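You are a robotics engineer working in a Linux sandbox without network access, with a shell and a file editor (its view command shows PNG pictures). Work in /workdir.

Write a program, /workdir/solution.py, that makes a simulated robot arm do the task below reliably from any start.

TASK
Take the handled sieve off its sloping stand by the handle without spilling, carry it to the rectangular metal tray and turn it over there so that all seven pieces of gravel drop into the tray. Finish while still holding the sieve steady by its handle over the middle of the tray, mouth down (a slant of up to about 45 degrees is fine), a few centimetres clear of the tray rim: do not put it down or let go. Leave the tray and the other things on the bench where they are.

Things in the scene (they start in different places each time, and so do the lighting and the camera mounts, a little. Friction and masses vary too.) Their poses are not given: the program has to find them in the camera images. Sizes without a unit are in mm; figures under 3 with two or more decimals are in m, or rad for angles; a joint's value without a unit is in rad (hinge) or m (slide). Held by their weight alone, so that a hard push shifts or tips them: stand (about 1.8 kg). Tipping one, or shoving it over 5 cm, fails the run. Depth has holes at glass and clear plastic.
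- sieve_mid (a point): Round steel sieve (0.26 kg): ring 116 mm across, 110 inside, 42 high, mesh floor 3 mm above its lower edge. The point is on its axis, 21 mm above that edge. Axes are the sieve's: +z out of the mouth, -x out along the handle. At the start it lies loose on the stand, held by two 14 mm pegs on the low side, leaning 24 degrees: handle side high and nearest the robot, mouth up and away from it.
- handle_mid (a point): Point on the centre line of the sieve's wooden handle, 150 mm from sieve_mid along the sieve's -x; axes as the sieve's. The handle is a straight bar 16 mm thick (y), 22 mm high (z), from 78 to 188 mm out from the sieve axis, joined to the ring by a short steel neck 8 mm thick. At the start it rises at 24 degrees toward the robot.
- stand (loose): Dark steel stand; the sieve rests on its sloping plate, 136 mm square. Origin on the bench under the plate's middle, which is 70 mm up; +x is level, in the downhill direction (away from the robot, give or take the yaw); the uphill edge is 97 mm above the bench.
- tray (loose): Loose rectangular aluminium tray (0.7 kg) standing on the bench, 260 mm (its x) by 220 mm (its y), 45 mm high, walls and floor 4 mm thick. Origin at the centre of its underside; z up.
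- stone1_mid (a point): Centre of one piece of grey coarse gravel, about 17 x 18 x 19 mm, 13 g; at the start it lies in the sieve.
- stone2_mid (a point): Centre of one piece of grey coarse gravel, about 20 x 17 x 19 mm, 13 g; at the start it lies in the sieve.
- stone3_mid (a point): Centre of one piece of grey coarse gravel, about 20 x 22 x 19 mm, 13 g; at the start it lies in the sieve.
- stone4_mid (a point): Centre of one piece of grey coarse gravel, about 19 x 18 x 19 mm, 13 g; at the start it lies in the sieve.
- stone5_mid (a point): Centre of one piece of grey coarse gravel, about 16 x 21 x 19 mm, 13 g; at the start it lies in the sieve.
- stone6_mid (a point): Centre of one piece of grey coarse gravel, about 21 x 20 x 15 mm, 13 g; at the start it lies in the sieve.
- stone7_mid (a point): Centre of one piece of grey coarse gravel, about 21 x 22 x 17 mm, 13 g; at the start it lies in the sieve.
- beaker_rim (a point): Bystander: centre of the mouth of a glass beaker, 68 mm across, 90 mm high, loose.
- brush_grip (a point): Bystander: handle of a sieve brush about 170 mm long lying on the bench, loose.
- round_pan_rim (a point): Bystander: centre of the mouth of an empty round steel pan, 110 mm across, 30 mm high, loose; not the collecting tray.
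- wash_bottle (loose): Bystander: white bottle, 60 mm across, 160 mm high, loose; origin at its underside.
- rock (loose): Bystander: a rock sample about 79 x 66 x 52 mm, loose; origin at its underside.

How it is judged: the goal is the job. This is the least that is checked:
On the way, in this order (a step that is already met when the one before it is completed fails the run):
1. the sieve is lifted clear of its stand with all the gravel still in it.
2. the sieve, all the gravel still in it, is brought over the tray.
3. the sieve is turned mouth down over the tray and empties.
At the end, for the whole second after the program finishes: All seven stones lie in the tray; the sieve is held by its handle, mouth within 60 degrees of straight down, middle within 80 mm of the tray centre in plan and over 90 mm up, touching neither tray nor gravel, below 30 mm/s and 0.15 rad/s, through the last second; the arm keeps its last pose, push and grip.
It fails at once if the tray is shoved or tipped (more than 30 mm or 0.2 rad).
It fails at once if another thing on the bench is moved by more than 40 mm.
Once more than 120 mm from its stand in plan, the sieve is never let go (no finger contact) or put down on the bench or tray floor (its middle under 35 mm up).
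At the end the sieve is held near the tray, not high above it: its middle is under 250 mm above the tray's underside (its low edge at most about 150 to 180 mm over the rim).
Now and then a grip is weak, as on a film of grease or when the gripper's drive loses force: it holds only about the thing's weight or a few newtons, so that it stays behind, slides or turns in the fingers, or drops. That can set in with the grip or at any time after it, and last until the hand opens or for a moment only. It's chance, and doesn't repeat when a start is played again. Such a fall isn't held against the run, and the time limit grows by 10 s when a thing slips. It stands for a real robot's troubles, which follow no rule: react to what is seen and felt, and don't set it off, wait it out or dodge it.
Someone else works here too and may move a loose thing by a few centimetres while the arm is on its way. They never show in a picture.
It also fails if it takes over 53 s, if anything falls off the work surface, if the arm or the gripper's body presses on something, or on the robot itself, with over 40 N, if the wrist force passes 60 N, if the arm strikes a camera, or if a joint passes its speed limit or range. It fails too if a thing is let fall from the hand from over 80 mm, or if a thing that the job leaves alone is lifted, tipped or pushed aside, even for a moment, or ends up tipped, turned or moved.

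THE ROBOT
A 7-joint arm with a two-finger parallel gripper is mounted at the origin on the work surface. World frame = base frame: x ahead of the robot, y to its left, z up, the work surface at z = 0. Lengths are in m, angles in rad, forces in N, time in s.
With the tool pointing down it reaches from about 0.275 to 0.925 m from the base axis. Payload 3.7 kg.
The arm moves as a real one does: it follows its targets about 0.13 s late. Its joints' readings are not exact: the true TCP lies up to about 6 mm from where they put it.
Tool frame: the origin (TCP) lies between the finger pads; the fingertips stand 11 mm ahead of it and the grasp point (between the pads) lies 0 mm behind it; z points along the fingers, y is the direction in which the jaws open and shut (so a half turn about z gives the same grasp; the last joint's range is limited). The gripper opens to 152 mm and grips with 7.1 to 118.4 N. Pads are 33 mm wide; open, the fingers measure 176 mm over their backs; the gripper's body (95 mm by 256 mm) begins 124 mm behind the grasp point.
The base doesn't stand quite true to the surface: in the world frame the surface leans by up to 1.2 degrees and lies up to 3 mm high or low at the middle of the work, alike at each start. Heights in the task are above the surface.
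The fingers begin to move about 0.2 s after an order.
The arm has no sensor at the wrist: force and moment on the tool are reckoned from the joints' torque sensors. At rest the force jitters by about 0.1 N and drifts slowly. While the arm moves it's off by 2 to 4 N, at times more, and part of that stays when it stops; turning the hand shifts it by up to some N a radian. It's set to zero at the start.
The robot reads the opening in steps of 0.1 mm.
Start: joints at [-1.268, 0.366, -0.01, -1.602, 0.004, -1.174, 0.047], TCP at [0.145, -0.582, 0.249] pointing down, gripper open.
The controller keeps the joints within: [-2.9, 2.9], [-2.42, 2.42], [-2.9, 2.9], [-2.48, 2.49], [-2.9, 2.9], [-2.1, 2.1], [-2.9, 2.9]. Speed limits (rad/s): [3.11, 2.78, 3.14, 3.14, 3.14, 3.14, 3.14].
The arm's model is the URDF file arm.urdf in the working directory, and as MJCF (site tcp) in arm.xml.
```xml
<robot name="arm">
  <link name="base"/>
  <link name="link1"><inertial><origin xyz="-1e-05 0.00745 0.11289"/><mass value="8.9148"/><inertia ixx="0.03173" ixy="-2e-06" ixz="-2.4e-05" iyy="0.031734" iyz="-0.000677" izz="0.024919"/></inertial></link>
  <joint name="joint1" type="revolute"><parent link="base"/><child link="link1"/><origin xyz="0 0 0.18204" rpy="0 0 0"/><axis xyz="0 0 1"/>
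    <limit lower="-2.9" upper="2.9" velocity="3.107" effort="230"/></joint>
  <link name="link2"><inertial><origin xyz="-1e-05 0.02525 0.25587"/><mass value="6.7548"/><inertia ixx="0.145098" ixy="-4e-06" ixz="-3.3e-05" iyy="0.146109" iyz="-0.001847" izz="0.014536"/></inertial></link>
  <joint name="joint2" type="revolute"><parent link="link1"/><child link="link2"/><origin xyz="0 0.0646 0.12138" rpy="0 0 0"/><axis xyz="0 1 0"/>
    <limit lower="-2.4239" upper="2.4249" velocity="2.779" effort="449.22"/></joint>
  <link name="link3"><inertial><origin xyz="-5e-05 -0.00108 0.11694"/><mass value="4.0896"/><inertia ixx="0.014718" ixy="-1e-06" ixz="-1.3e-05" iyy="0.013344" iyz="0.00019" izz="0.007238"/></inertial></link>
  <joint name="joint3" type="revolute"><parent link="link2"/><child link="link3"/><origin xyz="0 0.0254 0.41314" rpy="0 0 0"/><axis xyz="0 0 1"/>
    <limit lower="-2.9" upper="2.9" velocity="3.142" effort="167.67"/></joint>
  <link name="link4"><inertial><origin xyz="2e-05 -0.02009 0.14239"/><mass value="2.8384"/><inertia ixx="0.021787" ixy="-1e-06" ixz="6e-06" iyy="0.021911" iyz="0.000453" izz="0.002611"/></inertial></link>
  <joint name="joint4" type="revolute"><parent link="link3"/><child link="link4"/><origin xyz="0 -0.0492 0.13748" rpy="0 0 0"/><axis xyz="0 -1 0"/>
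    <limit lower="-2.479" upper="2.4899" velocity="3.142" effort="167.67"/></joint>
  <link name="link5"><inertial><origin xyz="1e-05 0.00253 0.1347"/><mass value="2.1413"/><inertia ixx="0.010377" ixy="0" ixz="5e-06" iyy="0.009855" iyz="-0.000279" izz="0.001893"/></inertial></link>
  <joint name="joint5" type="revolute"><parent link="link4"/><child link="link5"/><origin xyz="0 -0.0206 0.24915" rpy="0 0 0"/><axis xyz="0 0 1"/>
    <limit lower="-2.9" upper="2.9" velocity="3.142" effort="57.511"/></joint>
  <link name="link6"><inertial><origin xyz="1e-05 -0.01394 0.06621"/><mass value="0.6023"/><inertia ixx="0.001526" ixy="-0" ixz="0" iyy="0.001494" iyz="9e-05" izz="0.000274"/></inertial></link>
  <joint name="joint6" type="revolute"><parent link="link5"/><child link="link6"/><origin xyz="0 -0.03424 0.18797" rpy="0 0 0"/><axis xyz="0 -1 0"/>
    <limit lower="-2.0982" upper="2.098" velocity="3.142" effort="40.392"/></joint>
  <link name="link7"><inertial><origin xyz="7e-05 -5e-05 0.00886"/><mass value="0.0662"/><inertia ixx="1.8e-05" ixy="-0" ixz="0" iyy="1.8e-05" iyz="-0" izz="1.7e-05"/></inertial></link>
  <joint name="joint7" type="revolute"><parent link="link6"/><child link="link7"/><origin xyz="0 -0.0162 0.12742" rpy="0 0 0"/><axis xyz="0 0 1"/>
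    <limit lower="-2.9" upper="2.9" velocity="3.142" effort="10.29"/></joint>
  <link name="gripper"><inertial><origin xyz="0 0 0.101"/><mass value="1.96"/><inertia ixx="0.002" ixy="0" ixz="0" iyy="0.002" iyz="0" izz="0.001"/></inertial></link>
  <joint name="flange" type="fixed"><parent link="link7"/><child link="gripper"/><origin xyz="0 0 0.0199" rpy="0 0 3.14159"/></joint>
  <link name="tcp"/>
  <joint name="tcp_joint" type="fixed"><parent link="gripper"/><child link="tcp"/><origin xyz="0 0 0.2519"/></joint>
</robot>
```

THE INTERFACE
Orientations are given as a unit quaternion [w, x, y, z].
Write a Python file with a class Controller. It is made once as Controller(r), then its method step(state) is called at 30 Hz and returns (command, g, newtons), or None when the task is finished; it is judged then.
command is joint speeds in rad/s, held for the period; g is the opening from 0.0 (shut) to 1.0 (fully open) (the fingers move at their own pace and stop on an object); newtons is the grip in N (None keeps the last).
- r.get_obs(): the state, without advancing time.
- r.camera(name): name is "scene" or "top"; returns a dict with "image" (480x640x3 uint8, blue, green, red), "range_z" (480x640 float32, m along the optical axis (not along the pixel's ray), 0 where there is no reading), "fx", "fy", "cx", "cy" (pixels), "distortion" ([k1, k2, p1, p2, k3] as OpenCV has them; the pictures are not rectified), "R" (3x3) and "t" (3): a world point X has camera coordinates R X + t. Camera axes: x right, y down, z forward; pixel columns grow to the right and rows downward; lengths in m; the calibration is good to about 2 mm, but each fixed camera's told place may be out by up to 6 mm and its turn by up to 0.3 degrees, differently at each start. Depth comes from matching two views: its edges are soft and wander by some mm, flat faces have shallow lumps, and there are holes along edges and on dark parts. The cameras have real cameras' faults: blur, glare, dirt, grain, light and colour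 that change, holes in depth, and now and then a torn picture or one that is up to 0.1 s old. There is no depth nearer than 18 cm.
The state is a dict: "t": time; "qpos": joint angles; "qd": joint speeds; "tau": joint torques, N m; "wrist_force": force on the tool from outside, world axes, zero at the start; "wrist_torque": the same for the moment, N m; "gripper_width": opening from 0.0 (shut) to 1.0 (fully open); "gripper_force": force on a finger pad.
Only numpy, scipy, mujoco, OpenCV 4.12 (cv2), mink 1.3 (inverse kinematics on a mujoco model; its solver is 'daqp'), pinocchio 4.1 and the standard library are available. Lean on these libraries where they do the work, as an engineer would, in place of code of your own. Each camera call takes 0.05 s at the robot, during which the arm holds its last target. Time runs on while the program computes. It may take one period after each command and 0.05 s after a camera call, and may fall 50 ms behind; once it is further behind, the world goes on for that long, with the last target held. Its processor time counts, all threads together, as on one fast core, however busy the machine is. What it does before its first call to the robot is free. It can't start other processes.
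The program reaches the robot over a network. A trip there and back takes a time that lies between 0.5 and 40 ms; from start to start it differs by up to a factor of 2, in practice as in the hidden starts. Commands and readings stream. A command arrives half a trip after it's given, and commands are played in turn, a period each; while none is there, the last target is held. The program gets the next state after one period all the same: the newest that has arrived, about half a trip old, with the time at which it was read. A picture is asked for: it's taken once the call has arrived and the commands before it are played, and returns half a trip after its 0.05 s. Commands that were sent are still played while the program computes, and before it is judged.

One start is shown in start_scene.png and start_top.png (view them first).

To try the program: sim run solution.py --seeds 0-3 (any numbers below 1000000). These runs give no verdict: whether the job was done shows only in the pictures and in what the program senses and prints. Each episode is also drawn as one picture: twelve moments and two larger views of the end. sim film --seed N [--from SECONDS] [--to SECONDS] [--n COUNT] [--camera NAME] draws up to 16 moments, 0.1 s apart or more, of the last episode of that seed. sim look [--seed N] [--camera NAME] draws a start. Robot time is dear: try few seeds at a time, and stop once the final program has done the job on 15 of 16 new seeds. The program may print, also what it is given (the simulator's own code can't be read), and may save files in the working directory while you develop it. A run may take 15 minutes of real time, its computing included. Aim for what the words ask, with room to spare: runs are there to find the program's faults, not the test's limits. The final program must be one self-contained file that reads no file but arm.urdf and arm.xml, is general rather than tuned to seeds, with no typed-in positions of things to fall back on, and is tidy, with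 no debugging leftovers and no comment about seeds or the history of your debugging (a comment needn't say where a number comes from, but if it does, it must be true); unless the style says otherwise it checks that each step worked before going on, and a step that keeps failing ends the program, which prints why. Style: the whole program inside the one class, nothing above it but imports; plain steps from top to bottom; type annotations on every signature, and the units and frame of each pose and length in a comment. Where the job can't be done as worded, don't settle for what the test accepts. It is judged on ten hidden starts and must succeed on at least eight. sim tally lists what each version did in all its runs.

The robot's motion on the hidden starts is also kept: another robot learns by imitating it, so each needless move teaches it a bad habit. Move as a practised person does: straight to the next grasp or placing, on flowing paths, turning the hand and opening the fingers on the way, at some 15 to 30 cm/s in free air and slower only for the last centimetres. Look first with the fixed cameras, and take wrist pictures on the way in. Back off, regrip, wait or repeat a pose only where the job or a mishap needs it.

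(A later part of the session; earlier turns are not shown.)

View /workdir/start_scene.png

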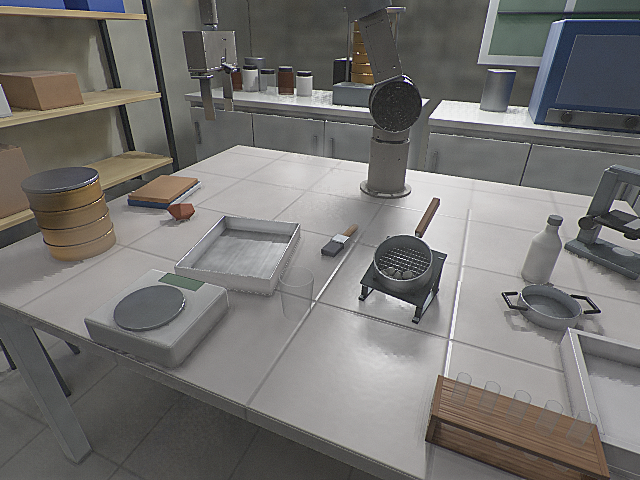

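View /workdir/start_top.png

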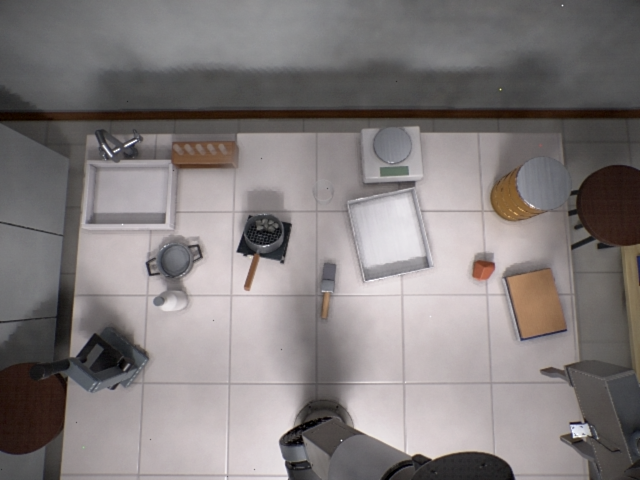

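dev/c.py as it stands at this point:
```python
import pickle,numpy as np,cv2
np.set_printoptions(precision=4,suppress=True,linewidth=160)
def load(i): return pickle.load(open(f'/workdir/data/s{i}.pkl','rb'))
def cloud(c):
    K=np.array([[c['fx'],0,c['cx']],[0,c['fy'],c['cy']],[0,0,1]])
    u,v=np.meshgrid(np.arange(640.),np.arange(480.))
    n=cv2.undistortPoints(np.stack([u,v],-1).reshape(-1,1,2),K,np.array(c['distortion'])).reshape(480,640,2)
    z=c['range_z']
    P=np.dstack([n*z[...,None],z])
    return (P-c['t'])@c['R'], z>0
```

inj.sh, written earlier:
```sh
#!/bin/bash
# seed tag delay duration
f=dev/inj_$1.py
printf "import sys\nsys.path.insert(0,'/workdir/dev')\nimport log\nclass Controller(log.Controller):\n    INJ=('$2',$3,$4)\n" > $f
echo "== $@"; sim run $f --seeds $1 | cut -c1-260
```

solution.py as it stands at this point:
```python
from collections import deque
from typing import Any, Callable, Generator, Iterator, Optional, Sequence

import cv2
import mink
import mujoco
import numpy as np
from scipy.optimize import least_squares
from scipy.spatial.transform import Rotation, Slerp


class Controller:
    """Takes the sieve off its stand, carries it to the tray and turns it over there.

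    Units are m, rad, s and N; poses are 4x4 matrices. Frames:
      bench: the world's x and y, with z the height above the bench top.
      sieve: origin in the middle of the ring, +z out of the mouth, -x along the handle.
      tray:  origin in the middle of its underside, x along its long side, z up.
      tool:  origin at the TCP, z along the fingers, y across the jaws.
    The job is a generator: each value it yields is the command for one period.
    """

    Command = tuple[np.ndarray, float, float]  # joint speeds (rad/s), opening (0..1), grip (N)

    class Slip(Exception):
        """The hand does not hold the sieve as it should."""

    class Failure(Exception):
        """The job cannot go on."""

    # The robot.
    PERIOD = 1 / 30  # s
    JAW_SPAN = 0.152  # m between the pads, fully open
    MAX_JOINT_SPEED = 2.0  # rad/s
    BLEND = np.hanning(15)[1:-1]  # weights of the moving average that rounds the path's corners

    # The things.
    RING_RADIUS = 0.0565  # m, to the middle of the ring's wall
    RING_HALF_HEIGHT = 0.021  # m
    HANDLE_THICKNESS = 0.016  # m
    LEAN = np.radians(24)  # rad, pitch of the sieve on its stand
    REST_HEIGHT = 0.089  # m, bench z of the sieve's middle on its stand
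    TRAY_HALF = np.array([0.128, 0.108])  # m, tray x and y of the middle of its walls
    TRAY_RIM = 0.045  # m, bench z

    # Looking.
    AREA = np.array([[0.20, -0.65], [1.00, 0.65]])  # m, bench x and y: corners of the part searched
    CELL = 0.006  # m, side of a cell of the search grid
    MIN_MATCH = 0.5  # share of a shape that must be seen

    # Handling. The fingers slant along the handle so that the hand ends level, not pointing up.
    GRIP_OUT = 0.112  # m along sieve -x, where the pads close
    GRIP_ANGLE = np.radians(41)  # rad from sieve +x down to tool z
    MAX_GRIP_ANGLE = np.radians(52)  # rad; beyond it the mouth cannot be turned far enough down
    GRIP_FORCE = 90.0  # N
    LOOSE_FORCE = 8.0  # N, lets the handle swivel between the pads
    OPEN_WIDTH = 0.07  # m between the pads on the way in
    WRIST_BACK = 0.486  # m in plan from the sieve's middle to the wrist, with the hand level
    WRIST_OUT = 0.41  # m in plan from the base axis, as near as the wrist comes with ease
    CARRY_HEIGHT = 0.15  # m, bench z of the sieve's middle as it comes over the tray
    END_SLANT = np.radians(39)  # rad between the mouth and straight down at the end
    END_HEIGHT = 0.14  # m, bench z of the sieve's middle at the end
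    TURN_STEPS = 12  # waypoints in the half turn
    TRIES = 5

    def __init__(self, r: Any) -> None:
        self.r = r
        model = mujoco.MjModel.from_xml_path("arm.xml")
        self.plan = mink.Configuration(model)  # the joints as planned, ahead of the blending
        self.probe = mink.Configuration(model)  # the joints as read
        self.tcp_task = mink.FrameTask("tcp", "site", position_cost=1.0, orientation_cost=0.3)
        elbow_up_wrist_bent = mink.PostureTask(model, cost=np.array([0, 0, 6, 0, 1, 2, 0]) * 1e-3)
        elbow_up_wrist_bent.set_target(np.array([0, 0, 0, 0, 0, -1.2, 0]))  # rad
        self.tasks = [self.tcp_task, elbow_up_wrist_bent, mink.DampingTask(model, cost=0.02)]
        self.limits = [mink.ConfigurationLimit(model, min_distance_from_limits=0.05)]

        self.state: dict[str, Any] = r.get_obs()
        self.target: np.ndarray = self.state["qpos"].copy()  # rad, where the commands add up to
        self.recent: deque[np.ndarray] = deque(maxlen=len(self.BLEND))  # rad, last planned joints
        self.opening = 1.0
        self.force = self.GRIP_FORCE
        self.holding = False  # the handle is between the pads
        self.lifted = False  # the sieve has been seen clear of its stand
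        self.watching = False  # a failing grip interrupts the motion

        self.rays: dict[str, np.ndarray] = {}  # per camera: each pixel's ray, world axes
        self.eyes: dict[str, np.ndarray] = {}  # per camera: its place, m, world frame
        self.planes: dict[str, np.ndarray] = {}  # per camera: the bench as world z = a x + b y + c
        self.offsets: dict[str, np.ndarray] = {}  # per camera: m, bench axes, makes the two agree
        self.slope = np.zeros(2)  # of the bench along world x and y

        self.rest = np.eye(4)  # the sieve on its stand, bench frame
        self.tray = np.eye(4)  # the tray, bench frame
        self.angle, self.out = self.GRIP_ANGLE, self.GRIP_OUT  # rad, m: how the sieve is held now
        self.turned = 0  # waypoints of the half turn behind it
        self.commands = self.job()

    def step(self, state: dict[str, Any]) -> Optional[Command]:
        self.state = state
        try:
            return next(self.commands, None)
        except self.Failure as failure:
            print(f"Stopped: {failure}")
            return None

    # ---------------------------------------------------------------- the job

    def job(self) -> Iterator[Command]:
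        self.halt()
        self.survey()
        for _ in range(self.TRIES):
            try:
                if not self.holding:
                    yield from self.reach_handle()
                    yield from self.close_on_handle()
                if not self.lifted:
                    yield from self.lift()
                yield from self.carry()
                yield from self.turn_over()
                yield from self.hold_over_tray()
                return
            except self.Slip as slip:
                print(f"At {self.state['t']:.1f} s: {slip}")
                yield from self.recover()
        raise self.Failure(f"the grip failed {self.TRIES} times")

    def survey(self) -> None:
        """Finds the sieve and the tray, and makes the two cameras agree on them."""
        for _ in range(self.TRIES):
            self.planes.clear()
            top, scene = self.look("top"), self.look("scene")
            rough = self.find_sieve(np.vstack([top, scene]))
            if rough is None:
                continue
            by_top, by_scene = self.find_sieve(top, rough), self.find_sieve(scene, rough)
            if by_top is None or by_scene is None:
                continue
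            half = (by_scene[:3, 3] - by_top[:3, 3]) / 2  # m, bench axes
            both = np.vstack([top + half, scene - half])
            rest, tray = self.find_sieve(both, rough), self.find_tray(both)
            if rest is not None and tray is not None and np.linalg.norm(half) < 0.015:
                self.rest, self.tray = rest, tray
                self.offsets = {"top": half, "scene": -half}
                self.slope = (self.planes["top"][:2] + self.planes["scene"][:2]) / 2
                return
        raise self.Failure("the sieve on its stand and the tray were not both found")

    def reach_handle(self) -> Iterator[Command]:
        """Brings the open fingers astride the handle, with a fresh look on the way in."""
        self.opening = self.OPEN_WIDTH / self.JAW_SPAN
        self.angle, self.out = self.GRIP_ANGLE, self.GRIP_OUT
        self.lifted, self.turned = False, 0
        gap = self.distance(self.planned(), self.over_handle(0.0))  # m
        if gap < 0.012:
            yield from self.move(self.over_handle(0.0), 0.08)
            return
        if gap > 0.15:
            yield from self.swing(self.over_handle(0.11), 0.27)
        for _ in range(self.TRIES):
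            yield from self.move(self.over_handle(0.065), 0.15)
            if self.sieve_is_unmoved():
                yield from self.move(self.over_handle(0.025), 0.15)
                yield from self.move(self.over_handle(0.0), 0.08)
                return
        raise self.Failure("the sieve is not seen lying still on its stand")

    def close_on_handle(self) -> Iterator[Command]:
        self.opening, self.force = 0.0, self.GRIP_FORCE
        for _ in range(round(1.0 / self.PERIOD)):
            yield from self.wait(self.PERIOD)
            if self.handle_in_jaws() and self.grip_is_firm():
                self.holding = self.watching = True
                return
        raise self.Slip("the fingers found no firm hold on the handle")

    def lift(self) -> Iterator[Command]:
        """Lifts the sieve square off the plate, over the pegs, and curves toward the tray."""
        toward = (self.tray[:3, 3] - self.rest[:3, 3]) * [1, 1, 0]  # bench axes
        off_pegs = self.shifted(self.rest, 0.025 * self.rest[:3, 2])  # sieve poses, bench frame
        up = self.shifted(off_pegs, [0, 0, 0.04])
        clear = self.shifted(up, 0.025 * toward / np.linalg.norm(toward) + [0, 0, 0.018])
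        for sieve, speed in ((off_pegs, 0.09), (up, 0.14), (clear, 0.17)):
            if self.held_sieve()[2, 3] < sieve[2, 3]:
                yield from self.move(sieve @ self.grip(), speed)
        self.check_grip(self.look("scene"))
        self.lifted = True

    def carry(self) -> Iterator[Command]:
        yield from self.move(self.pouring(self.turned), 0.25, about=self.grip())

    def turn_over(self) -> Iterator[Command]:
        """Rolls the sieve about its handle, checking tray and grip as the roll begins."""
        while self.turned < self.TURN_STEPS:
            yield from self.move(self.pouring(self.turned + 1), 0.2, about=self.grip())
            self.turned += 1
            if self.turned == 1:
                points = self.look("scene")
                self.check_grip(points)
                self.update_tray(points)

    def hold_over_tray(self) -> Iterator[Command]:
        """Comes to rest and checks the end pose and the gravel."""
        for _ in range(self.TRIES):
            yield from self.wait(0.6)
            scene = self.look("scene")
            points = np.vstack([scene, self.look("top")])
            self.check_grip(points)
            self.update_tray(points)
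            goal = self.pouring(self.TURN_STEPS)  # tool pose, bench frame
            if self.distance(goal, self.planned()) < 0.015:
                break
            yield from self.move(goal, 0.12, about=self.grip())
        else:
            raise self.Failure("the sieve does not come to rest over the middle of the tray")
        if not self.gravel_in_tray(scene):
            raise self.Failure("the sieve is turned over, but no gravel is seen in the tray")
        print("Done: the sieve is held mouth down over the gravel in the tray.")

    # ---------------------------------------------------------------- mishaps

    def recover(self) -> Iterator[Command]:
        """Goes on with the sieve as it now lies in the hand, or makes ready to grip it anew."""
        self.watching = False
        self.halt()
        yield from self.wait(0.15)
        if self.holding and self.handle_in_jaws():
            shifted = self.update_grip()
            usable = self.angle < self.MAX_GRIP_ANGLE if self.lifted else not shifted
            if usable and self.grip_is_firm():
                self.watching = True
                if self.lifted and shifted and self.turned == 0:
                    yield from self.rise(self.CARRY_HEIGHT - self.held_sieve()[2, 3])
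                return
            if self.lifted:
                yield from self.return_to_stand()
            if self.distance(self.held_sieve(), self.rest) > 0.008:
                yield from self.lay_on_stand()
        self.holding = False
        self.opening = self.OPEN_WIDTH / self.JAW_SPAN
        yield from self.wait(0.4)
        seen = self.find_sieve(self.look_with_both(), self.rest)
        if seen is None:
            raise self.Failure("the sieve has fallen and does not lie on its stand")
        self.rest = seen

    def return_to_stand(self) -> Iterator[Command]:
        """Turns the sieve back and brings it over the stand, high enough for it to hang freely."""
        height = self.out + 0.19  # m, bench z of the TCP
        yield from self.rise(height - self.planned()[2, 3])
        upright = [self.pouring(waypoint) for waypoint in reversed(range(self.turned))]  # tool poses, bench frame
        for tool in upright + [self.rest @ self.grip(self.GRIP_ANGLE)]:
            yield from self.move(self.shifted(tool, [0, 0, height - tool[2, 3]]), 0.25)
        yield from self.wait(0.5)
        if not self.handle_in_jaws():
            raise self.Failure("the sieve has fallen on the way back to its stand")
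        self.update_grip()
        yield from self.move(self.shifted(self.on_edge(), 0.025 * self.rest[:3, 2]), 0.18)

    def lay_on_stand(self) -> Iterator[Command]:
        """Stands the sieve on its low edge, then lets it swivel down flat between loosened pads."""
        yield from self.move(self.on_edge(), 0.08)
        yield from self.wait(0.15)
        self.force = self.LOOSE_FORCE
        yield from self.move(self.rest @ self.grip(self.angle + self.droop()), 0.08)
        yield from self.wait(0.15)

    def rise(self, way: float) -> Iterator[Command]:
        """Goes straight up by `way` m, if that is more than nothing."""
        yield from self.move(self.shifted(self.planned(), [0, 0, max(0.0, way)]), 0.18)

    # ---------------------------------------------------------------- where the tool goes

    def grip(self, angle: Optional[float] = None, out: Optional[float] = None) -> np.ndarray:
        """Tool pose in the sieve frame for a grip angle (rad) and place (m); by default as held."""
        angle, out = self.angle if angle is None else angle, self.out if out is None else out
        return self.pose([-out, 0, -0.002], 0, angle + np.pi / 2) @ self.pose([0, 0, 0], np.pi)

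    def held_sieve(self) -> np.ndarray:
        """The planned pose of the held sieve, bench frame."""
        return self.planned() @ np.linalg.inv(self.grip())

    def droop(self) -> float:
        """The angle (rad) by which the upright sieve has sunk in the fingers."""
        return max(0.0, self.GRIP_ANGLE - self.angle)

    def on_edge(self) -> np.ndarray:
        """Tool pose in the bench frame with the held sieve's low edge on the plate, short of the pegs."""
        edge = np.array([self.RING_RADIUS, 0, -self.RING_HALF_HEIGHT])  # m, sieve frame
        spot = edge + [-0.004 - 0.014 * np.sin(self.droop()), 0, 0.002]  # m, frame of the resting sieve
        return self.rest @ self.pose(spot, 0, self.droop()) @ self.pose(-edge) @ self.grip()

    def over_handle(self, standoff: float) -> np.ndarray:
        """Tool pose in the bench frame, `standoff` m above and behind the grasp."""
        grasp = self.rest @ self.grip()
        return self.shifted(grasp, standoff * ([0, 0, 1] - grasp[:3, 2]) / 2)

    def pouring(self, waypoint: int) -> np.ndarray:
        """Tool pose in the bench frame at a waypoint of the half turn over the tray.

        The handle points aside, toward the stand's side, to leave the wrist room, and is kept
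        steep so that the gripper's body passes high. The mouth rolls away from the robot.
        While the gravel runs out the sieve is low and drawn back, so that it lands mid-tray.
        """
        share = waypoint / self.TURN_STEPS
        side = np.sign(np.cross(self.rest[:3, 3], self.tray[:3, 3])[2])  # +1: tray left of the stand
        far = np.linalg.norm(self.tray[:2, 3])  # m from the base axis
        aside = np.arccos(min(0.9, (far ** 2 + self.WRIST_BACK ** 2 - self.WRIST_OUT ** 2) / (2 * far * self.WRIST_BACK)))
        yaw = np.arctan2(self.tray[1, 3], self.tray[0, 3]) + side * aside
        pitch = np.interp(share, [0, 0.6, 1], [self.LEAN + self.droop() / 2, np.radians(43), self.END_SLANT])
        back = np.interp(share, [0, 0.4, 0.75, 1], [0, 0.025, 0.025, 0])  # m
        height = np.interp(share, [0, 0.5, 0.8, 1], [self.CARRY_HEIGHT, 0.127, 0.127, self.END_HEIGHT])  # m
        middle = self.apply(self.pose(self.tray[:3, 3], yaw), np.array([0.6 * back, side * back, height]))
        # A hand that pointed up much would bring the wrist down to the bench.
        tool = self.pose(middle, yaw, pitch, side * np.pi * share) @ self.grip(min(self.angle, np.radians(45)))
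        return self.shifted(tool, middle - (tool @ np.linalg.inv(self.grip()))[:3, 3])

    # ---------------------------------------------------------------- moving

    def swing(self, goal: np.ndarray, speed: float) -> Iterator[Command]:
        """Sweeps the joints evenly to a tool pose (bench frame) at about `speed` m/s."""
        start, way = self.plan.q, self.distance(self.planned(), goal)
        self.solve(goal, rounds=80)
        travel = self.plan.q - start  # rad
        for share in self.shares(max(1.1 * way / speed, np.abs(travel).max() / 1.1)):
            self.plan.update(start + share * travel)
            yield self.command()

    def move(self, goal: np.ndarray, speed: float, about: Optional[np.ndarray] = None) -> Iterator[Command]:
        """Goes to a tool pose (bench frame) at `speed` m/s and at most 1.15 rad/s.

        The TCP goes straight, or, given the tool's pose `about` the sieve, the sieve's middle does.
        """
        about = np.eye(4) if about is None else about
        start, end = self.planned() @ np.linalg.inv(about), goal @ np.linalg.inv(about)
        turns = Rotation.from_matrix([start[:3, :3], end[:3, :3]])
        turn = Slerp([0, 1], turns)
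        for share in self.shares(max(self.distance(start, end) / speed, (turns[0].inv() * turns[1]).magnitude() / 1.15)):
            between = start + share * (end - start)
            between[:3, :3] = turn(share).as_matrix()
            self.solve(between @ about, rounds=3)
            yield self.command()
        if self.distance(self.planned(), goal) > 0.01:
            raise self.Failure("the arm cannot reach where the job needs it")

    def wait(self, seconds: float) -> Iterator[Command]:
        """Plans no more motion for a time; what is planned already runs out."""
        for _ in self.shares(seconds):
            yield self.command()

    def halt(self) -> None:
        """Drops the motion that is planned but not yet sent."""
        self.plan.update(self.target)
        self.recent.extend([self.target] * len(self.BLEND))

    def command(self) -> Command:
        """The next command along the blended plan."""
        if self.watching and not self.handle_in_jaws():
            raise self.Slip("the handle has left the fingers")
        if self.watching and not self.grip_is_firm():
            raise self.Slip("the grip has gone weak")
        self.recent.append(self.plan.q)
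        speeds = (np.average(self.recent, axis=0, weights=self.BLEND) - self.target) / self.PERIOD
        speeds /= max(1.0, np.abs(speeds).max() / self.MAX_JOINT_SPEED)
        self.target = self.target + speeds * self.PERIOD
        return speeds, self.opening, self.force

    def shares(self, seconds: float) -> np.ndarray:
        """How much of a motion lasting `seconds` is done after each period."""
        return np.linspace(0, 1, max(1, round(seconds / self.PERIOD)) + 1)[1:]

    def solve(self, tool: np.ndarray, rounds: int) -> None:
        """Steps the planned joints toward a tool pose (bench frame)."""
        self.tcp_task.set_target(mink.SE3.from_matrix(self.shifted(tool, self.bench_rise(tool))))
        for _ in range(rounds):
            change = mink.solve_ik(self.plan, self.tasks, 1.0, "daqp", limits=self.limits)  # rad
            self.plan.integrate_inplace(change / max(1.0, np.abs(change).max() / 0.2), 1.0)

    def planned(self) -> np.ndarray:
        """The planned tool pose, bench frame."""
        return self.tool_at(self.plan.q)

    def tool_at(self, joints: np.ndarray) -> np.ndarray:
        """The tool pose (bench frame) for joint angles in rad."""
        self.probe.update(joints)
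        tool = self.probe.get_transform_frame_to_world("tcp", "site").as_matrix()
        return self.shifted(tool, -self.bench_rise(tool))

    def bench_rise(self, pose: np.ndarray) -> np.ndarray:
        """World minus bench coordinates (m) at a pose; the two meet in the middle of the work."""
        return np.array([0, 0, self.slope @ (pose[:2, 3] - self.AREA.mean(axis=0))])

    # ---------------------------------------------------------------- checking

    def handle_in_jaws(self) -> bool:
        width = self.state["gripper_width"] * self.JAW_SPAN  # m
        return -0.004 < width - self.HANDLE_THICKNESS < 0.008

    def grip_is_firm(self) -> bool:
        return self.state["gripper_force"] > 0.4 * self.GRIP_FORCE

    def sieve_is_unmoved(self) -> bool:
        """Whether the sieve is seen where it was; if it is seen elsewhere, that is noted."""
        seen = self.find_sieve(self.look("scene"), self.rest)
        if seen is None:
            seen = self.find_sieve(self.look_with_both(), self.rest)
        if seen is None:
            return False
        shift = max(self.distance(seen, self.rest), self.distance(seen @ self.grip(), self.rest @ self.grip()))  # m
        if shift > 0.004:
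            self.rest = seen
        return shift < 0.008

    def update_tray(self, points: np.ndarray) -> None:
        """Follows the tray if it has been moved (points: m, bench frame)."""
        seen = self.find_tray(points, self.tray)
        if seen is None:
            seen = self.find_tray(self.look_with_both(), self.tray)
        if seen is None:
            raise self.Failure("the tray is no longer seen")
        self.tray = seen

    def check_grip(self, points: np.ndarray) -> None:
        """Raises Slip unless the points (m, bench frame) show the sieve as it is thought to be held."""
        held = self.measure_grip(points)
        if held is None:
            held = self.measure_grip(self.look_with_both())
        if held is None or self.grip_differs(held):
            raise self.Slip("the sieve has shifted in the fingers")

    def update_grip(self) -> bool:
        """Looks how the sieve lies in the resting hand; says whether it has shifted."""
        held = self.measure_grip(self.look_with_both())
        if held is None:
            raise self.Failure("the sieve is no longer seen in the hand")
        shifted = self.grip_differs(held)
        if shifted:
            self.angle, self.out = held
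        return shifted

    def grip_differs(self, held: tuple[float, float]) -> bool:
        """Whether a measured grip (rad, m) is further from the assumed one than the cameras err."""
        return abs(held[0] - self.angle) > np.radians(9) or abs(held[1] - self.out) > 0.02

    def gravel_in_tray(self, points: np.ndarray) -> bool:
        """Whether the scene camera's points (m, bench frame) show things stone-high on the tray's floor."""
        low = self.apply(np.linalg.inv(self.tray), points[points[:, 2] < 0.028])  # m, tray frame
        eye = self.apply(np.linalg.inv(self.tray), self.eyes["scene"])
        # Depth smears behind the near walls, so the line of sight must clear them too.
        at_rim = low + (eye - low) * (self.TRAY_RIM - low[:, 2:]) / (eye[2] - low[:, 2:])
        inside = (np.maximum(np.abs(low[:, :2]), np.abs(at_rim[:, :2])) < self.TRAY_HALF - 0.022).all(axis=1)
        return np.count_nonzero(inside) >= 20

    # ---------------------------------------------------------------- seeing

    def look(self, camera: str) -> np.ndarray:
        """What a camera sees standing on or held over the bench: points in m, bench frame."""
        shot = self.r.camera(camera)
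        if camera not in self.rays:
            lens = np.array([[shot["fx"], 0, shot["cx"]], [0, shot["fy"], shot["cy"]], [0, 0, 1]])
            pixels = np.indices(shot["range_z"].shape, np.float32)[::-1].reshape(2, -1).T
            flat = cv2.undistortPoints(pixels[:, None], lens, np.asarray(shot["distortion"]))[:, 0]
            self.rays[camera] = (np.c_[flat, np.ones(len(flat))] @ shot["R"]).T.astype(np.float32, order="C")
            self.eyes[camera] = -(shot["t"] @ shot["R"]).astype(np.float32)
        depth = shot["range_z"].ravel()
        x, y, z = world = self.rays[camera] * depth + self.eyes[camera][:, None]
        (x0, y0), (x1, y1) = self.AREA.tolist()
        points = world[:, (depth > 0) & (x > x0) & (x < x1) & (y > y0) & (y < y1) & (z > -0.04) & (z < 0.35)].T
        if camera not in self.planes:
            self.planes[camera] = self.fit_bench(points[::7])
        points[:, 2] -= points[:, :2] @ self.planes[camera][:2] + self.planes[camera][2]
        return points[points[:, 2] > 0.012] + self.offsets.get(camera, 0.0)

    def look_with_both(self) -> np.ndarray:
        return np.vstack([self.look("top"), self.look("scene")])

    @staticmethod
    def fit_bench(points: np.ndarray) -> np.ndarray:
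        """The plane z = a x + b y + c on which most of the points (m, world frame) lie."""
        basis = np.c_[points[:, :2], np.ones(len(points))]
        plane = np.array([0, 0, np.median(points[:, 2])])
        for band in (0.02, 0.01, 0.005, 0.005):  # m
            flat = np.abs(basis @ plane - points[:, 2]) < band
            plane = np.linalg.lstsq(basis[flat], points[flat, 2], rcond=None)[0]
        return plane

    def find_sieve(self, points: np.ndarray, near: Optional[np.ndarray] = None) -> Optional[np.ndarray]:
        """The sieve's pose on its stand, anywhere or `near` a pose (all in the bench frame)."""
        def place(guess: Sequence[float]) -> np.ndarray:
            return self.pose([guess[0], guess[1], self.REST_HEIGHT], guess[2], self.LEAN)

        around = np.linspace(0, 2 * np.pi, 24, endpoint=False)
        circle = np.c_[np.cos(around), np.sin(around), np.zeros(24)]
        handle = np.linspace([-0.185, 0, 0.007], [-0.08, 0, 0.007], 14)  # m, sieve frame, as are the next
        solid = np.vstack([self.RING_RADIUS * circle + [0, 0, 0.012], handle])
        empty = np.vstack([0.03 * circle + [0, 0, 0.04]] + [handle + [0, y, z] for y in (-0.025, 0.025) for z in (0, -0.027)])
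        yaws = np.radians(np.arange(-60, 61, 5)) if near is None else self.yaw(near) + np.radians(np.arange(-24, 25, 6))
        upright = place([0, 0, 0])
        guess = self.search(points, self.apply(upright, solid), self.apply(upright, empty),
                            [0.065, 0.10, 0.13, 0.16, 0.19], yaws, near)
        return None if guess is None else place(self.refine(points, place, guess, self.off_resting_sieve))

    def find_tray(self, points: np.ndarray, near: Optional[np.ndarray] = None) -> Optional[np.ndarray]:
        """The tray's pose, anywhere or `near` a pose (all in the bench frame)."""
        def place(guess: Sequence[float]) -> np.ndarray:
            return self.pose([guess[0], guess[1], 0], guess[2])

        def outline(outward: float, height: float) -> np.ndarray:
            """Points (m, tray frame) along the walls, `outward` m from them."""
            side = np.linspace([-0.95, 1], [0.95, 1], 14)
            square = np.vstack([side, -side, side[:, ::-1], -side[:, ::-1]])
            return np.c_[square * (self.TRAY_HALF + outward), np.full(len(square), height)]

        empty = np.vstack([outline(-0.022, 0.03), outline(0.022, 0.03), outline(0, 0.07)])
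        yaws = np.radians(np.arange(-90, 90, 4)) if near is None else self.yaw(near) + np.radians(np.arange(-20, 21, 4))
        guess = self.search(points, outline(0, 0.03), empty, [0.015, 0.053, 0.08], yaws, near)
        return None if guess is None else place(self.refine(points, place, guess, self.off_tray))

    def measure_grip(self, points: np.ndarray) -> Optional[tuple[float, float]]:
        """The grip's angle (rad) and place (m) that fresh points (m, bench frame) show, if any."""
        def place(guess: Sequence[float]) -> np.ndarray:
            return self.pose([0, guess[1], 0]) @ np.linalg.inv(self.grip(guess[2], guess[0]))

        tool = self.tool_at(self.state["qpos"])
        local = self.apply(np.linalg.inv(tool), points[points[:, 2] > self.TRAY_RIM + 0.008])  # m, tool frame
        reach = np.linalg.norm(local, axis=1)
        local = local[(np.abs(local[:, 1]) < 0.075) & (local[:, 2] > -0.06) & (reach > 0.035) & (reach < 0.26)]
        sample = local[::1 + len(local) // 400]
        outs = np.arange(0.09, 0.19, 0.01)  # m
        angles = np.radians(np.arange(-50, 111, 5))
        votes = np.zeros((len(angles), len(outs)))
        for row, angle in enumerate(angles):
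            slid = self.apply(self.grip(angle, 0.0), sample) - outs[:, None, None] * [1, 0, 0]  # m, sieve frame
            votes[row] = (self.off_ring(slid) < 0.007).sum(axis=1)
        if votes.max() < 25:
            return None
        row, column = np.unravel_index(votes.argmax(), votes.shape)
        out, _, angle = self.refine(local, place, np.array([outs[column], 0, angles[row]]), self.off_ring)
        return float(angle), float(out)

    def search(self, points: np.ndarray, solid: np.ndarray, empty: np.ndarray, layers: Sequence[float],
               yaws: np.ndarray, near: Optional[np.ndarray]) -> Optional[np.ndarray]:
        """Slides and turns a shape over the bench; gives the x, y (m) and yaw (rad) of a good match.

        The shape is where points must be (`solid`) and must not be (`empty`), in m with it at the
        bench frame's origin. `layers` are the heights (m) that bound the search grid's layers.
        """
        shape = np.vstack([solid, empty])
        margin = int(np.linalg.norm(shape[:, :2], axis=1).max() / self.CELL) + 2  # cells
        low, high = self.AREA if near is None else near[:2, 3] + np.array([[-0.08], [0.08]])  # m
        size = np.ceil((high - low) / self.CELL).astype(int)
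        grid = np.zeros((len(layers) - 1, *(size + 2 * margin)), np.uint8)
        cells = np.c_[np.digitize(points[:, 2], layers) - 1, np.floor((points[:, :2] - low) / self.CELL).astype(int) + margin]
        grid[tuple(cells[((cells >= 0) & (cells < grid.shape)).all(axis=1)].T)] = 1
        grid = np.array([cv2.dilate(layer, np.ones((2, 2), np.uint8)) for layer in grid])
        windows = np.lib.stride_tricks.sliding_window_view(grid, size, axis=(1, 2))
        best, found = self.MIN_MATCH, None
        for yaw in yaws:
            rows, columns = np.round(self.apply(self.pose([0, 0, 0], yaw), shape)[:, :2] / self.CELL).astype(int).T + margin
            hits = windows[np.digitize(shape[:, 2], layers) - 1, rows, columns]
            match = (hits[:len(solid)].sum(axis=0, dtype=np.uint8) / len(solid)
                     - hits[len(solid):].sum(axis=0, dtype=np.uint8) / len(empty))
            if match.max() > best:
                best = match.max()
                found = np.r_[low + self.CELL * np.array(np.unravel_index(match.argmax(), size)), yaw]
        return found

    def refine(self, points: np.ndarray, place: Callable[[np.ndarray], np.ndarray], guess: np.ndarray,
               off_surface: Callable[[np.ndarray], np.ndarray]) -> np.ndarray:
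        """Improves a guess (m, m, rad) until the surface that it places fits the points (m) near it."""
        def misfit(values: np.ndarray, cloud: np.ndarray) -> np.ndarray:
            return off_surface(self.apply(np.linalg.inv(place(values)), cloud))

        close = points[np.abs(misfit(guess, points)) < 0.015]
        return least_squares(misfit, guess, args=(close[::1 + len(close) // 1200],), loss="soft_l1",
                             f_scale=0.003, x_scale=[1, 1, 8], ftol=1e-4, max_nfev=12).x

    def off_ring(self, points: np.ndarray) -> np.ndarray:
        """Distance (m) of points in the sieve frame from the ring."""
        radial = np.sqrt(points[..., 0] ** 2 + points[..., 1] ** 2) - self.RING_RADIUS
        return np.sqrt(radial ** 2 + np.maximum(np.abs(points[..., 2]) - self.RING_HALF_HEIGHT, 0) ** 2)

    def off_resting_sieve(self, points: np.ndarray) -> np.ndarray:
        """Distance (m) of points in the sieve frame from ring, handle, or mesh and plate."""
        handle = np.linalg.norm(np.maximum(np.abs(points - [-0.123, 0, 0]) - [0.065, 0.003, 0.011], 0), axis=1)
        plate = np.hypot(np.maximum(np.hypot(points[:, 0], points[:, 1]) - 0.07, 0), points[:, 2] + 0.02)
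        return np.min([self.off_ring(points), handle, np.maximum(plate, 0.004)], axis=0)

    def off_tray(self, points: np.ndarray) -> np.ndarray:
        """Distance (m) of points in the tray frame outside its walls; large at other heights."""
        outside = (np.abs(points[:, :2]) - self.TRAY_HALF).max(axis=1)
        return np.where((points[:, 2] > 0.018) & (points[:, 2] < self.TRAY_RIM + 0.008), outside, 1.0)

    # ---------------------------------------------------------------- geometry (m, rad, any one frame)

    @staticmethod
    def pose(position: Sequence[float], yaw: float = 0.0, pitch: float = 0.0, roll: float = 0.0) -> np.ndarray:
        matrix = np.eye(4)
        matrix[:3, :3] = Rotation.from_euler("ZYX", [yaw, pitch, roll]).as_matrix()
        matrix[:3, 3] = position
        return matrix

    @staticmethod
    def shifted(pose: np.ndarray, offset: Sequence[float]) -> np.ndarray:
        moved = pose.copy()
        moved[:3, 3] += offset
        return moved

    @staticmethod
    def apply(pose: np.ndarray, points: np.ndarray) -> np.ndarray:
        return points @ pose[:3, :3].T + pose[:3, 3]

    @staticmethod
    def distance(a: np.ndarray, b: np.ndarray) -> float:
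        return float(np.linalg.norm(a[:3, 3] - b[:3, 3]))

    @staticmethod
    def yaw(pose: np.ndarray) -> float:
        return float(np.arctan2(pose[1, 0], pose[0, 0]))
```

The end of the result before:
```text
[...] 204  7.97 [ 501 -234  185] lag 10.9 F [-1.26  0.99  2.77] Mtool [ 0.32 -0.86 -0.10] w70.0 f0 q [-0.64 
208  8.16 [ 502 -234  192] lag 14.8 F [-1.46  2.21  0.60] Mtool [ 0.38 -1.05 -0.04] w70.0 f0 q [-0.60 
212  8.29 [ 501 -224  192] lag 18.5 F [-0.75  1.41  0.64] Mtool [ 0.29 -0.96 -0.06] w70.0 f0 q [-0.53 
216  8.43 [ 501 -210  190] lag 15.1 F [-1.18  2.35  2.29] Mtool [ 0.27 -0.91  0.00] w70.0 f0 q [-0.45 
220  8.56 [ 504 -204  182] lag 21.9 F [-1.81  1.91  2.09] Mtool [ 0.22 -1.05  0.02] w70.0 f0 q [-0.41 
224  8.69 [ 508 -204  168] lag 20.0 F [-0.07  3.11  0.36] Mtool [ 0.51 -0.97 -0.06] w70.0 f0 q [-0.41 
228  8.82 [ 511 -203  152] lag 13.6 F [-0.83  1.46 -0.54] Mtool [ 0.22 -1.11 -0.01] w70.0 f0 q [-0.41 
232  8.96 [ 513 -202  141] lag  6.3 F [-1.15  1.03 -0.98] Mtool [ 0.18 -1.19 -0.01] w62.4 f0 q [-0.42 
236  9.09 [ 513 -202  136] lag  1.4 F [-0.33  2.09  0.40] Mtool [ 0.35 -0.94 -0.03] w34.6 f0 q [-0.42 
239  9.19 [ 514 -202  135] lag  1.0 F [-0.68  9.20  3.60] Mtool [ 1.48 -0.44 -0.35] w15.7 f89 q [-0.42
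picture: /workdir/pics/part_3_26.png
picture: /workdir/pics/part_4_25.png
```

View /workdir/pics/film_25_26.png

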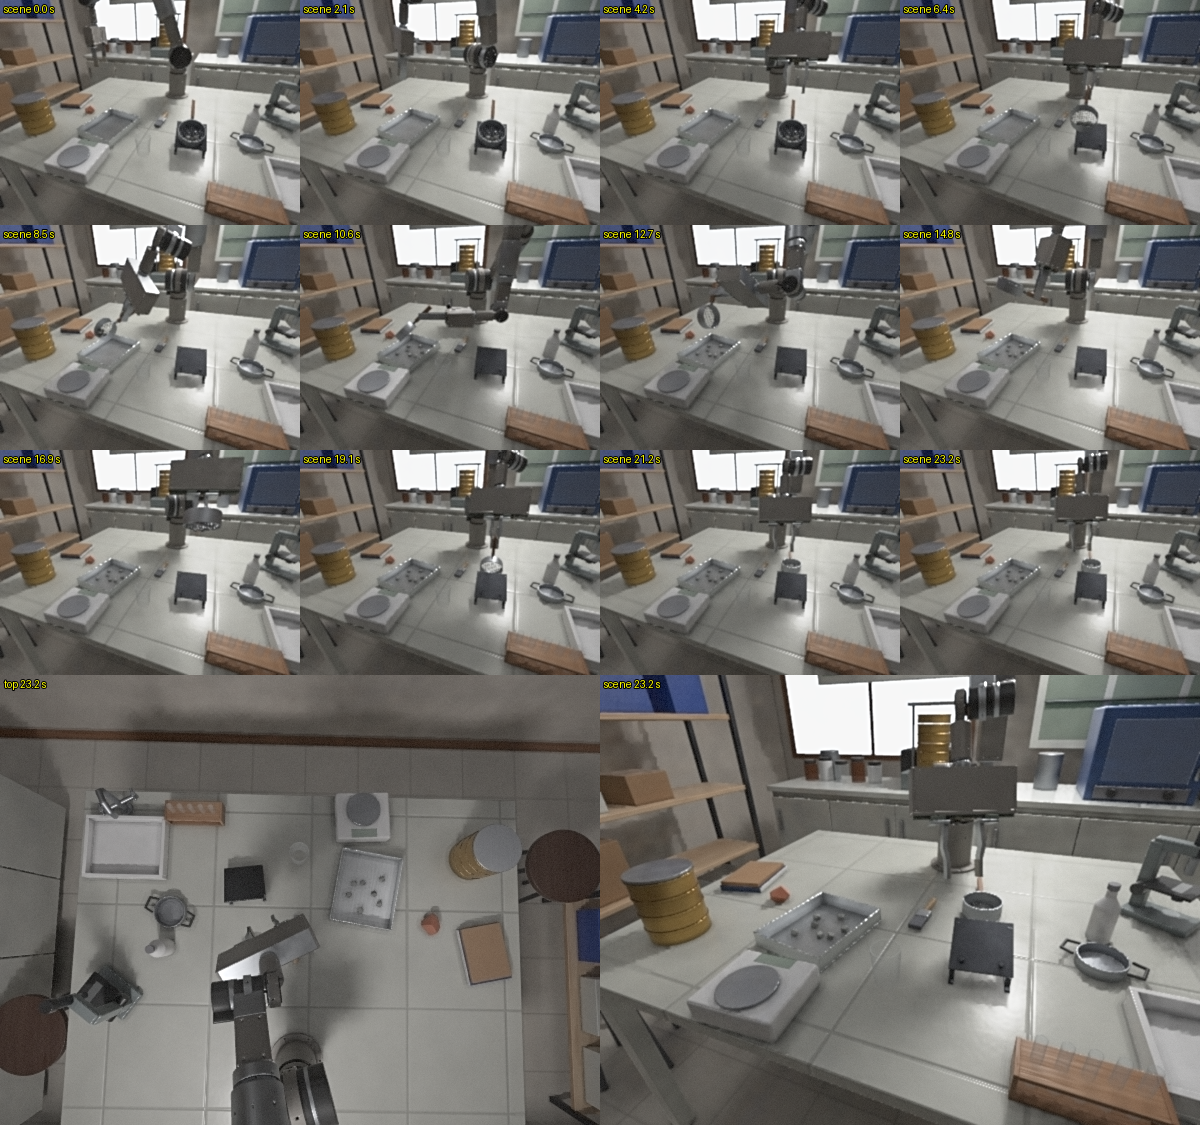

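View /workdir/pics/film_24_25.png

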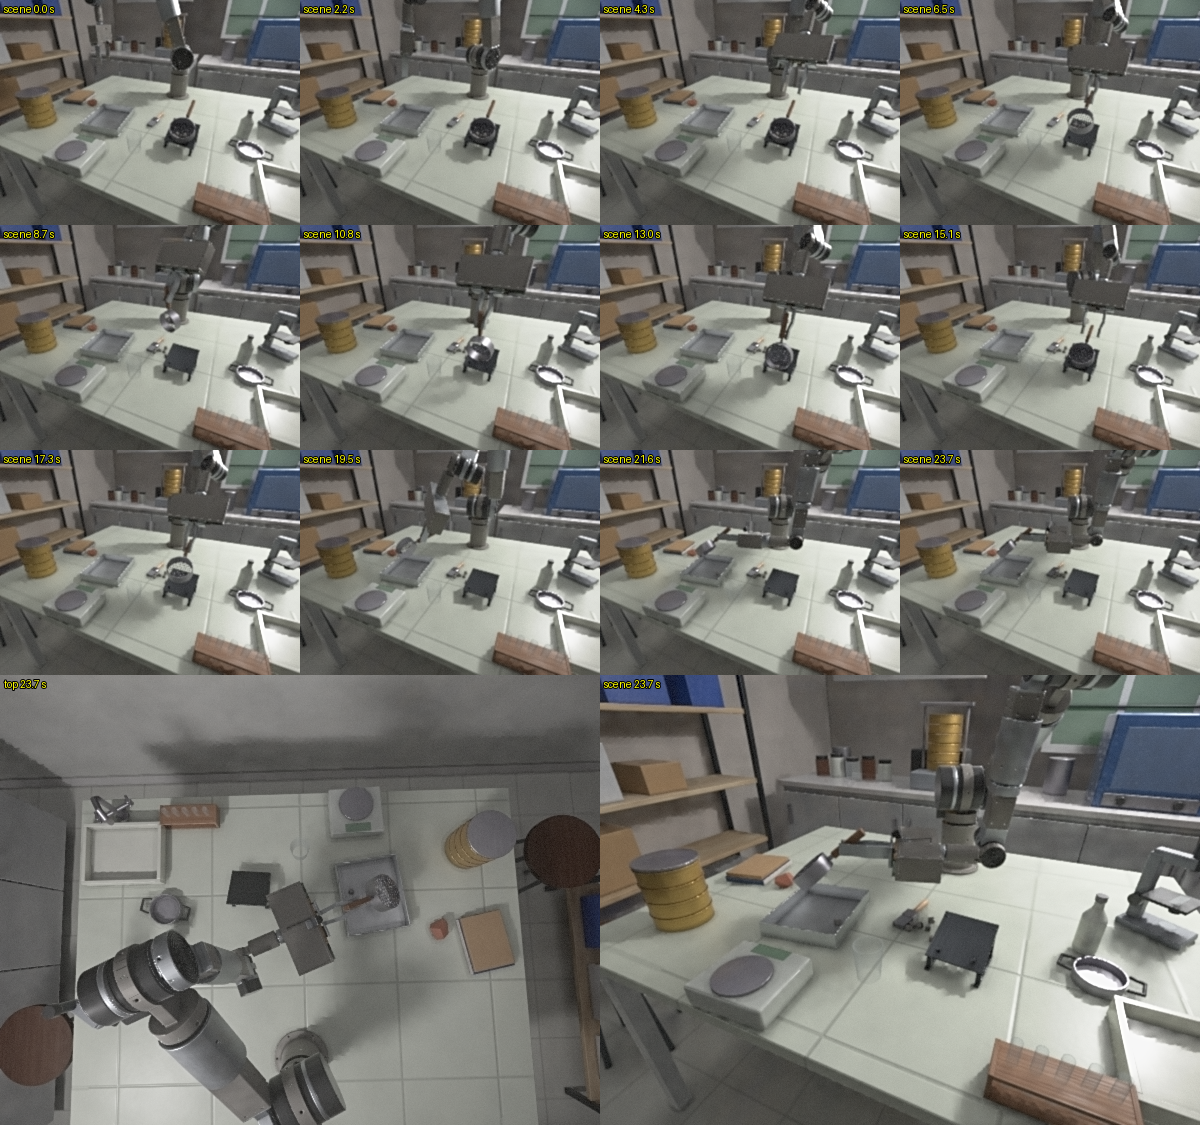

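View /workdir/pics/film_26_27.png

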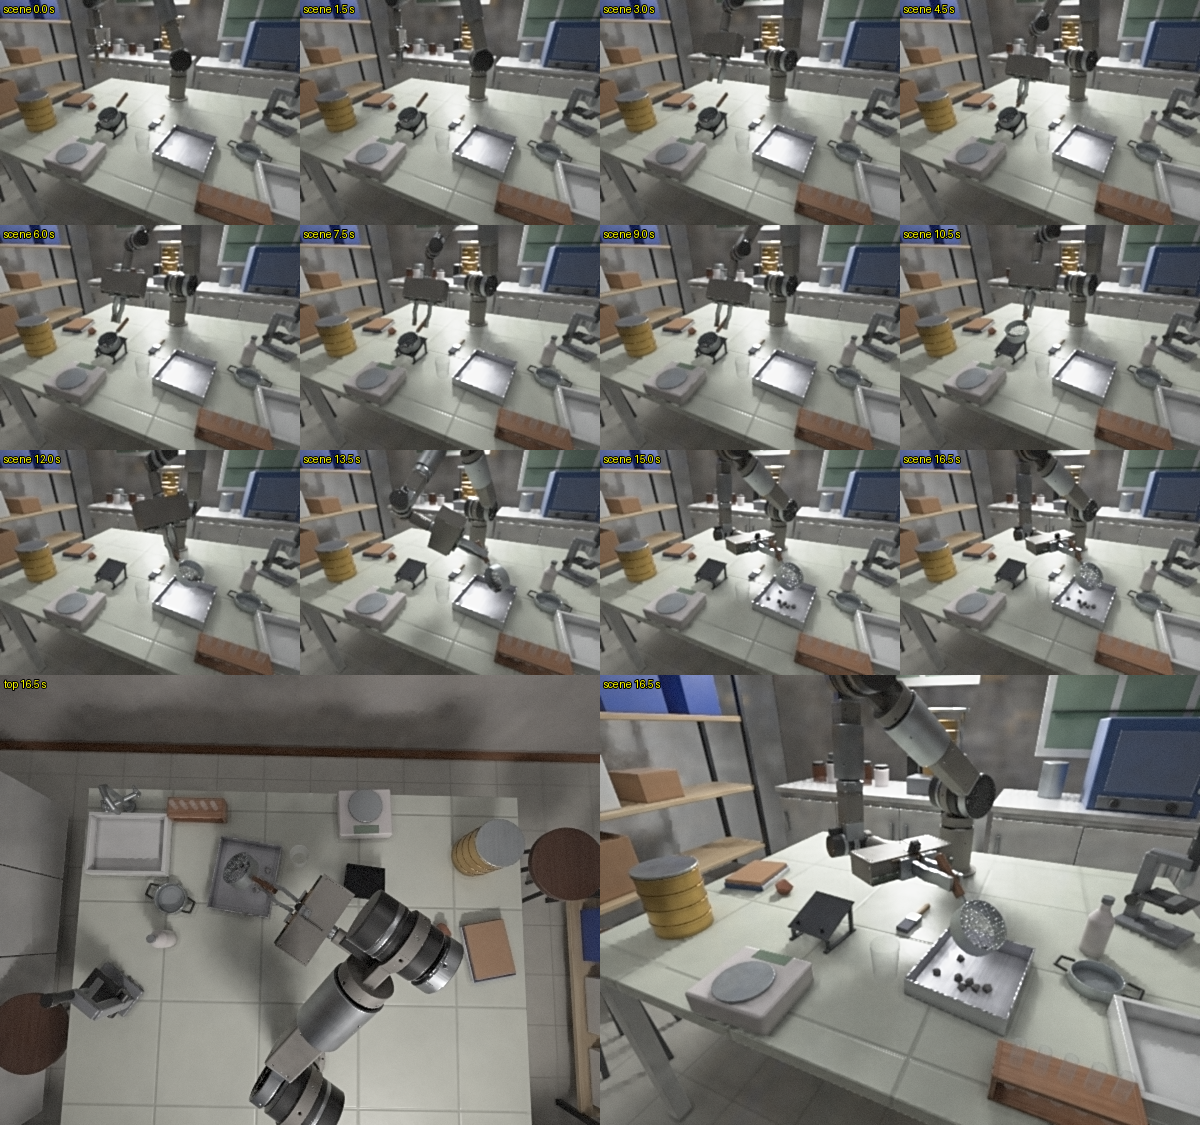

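```bash
cd /workdir; python3 - <<'E'
s=open('solution.py').read()
def rep(a,b):
    global s
    assert s.count(a)==1,(s.count(a),a)
    s=s.replace(a,b)
rep("(z < 0.35)","(z < 0.5)")
rep('''        return points[points[:, 2] > 0.012] + self.offsets.get(camera, 0.0)
''','''        points = points[points[:, 2] > 0.012] + self.offsets.get(camera, 0.0)
        x, y, z = self.apply(np.linalg.inv(self.tool_at(self.state["qpos"])), points).T  # m, tool frame
        inner = self.state["gripper_width"] * self.JAW_SPAN / 2 - 0.01  # m, tool y just inside the pads
        fingers = (np.abs(x) < 0.03) & (np.abs(y) > inner) & (np.abs(y) < inner + 0.06) & (z < 0.022)
        body = (np.abs(x) < 0.11) & (np.abs(y) < 0.14) & (z < -0.105)
        return points[~(fingers | body)]
''')
rep('"""What a camera sees standing on or held over the bench: points','"""What a camera sees above the bench, less the hand: points')
rep('''        reach = np.linalg.norm(local, axis=1)
        local = local[(np.abs(local[:, 1]) < 0.075) & (local[:, 2] > -0.06) & (reach > 0.035) & (reach < 0.26)]
''','''        local = local[(np.abs(local[:, 1]) < 0.075) & (np.linalg.norm(local, axis=1) < 0.26)]
''')
rep("np.arange(-50, 111, 5)","np.arange(-60, 126, 5)")
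rep('''self.tool_at(self.state["qpos"])
        local''','''self.tool_at((self.state["qpos"] + self.r.get_obs()["qpos"]) / 2)
        local''')
rep("np.arange(-24, 25, 6)","np.arange(-36, 37, 6)")
rep("    MIN_MATCH = 0.5  # share of a shape that must be seen\n","")
rep("0.19], yaws, near)","0.19], yaws, near, 0.7)")
rep("0.08], yaws, near)","0.08], yaws, near, 0.5)")
rep("near: Optional[np.ndarray]) -> Optional[np.ndarray]:\n        \"\"\"Slides","near: Optional[np.ndarray], least: float) -> Optional[np.ndarray]:\n        \"\"\"Slides")
rep("best, found = self.MIN_MATCH, None","best, found = least, None")
rep("that bound the search grid's layers.\n","that bound the search grid's layers,\n        and `least` is the share of the shape that must match.\n")
# tolerances
rep("def check_grip(self, points: np.ndarray) -> None:","def check_grip(self, points: np.ndarray, slack: float = 1.0) -> None:")
rep("self.grip_differs(held):\n            raise","self.grip_differs(held, slack):\n            raise")
rep("def grip_differs(self, held: tuple[float, float]) -> bool:","def grip_differs(self, held: tuple[float, float], slack: float = 1.0) -> bool:")
rep("> np.radians(9) or abs(held[1] - self.out) > 0.02","> slack * np.radians(8) or abs(held[1] - self.out) > slack * 0.015")
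rep('''        self.check_grip(self.look("scene"))''','''        self.check_grip(self.look("scene"), self.MOVING_SLACK)''')
rep('''                self.check_grip(points)
                self.update_tray''','''                self.check_grip(points, self.MOVING_SLACK)
                self.update_tray''')
rep("    CELL = 0.006  # m, side of a cell of the search grid\n","    CELL = 0.006  # m, side of a cell of the search grid\n    MOVING_SLACK = 2.0  # widens the grip check while the arm moves, as a picture may be late\n")
rep('''            yield from self.move(self.over_handle(0.0), 0.08)
            return
        if gap > 0.15:
            yield from self.swing(self.over_handle(0.11), 0.27)
''','''            yield from self.move(self.over_handle(0.0), 0.08)
            return
        yield from self.rise(self.over_handle(0.05)[2, 3] - self.planned()[2, 3])
        if gap > 0.15:
            yield from self.swing(self.over_handle(0.11), 0.27)
''')
rep('''        yield from self.move(self.shifted(self.planned(), [0, 0, max(0.0, way)]), 0.18)
''','''        if way > 0:
            yield from self.move(self.shifted(self.planned(), [0, 0, way]), 0.18)
''')
rep('''        if gap < 0.012:
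            yield from self.move(self.over_handle(0.0), 0.08)
            return
''','''        if gap < 0.008:
            return
''')
rep('''                yield from self.lay_on_stand()
''','''                yield from self.lay_on_stand()
            if self.turned == 0 and self.droop() > np.radians(60):
                raise self.Failure("the sieve swung down in a weak grip and spilled on the way to the tray")
''')
rep("self.END_SLANT]) \n","") if False else None
open('solution.py','w').write(s)
E
cat > dev/re.py <<'E'
import sys,time,glob; sys.path[:0]=['dev','.']
from c import *
import solution
src=open('solution.py').read().replace("        return found\n","        self.best=best\n        return found\n");ns={};exec(src,ns);Controller=ns['Controller']
class R:
    def camera(s,n): return s.c[n]
    def get_obs(s): return s.o
for fn in sys.argv[1:]:
    d=pickle.load(open(fn,'rb')); r=R(); r.o=d['rows'][0]; c=Controller(r)
    r.c={n:s for n,i,tag,s in d['shots'][:2]}; c.survey();print(fn)
    for n,i,tag,s in d['shots'][2:]:
        r.c={n:s};c.state=d['rows'][i];r.o=d['rows'][min(i+1,len(d['rows'])-1)];p=c.look(n)
        if c.state['gripper_width']>.2:
            f=c.find_sieve(p,c.rest);print('  ',tag,n,'sieve %.2f'%c.best,None if f is None else ((f-c.rest)[:2,3]*1e3,round(np.degrees(c.yaw(f)-c.yaw(c.rest)),1)))
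        else:
            h=c.measure_grip(p);print('  ',tag,n,None if h is None else '%.1f %.0f'%(np.degrees(h[0]),h[1]*1000))
E
python3 dev/re.py data/run_3493988192.pkl data/run_3686108600.pkl data/run_3770931608.pkl data/run_3586172163.pkl
dev/inj.sh 28 carry 0.8 98; dev/inj.sh 29 turn_over 2.0 98
```

```text
== 28 carry 0.8 98
seed 28: ran (14.82 s, 0.24 s of it while the program computed)
  peaks (forces smoothed over 0.04 s; joint_speed as a share of its limit): {'wrist_N': 7.44, 'joint_speed': 0.17}
  printed:
     grip lift 36.6 112
    At 7.3 s: the grip has gone weak
     grip recover -9.2 117
     grip return_to_stand -10.2 183
    Stopped: the sieve has fallen and does not lie on its stand
    /workdir/data/run_3899103414.pkl reach_handle@0/0.0 close_on_handle@143/5.2 lift@158/5.7 carry@180/6.4 recover@205/7.3 return_to_stand@209/7.4 lay_on_stand@278/9.9
seed 28 drawn, picture: /workdir/pics/film_27_28.png
1 run
== 29 turn_over 2.0 98
seed 29: ran (20.63 s, 0.47 s of it while the program computed)
  peaks (forces smoothed over 0.04 s; joint_speed as a share of its limit): {'wrist_N': 14.67, 'joint_speed': 0.28}
  printed:
     grip lift 35.1 115
     grip turn_over 38.9 109
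    At 10.3 s: the grip has gone weak
     grip recover 35.5 111
     grip return_to_stand -9.9 183
    Stopped: the sieve has fallen and does not lie on its stand
    /workdir/data/run_3980777453.pkl reach_handle@0/0.0 close_on_handle@133/5.1 lift@148/5.6 carry@170/6.3 turn_over@227/8.2 recover@288/10.3 return_to_stand@292/10.5 lay_on_stand@445/15.8
seed 29 drawn, picture: /workdir/pics/film_28_29.png
1 run
Traceback (most recent call last):
  File "/workdir/dev/re.py", line 1, in <module>
    import sys,time,glob; sys.path[:0]=['dev','.']
  File "/workdir/dev/re.py", line 2, in <module>
    from c import *
  File "/workdir/dev/c.py", line 1, in <module>
    import pickle,numpy as np,cv2
AttributeError: module 're' has no attribute 'match' (consider renaming '/workdir/dev/re.py' since it has the same name as the standard library module named 're' and prevents importing that standard library module)
```

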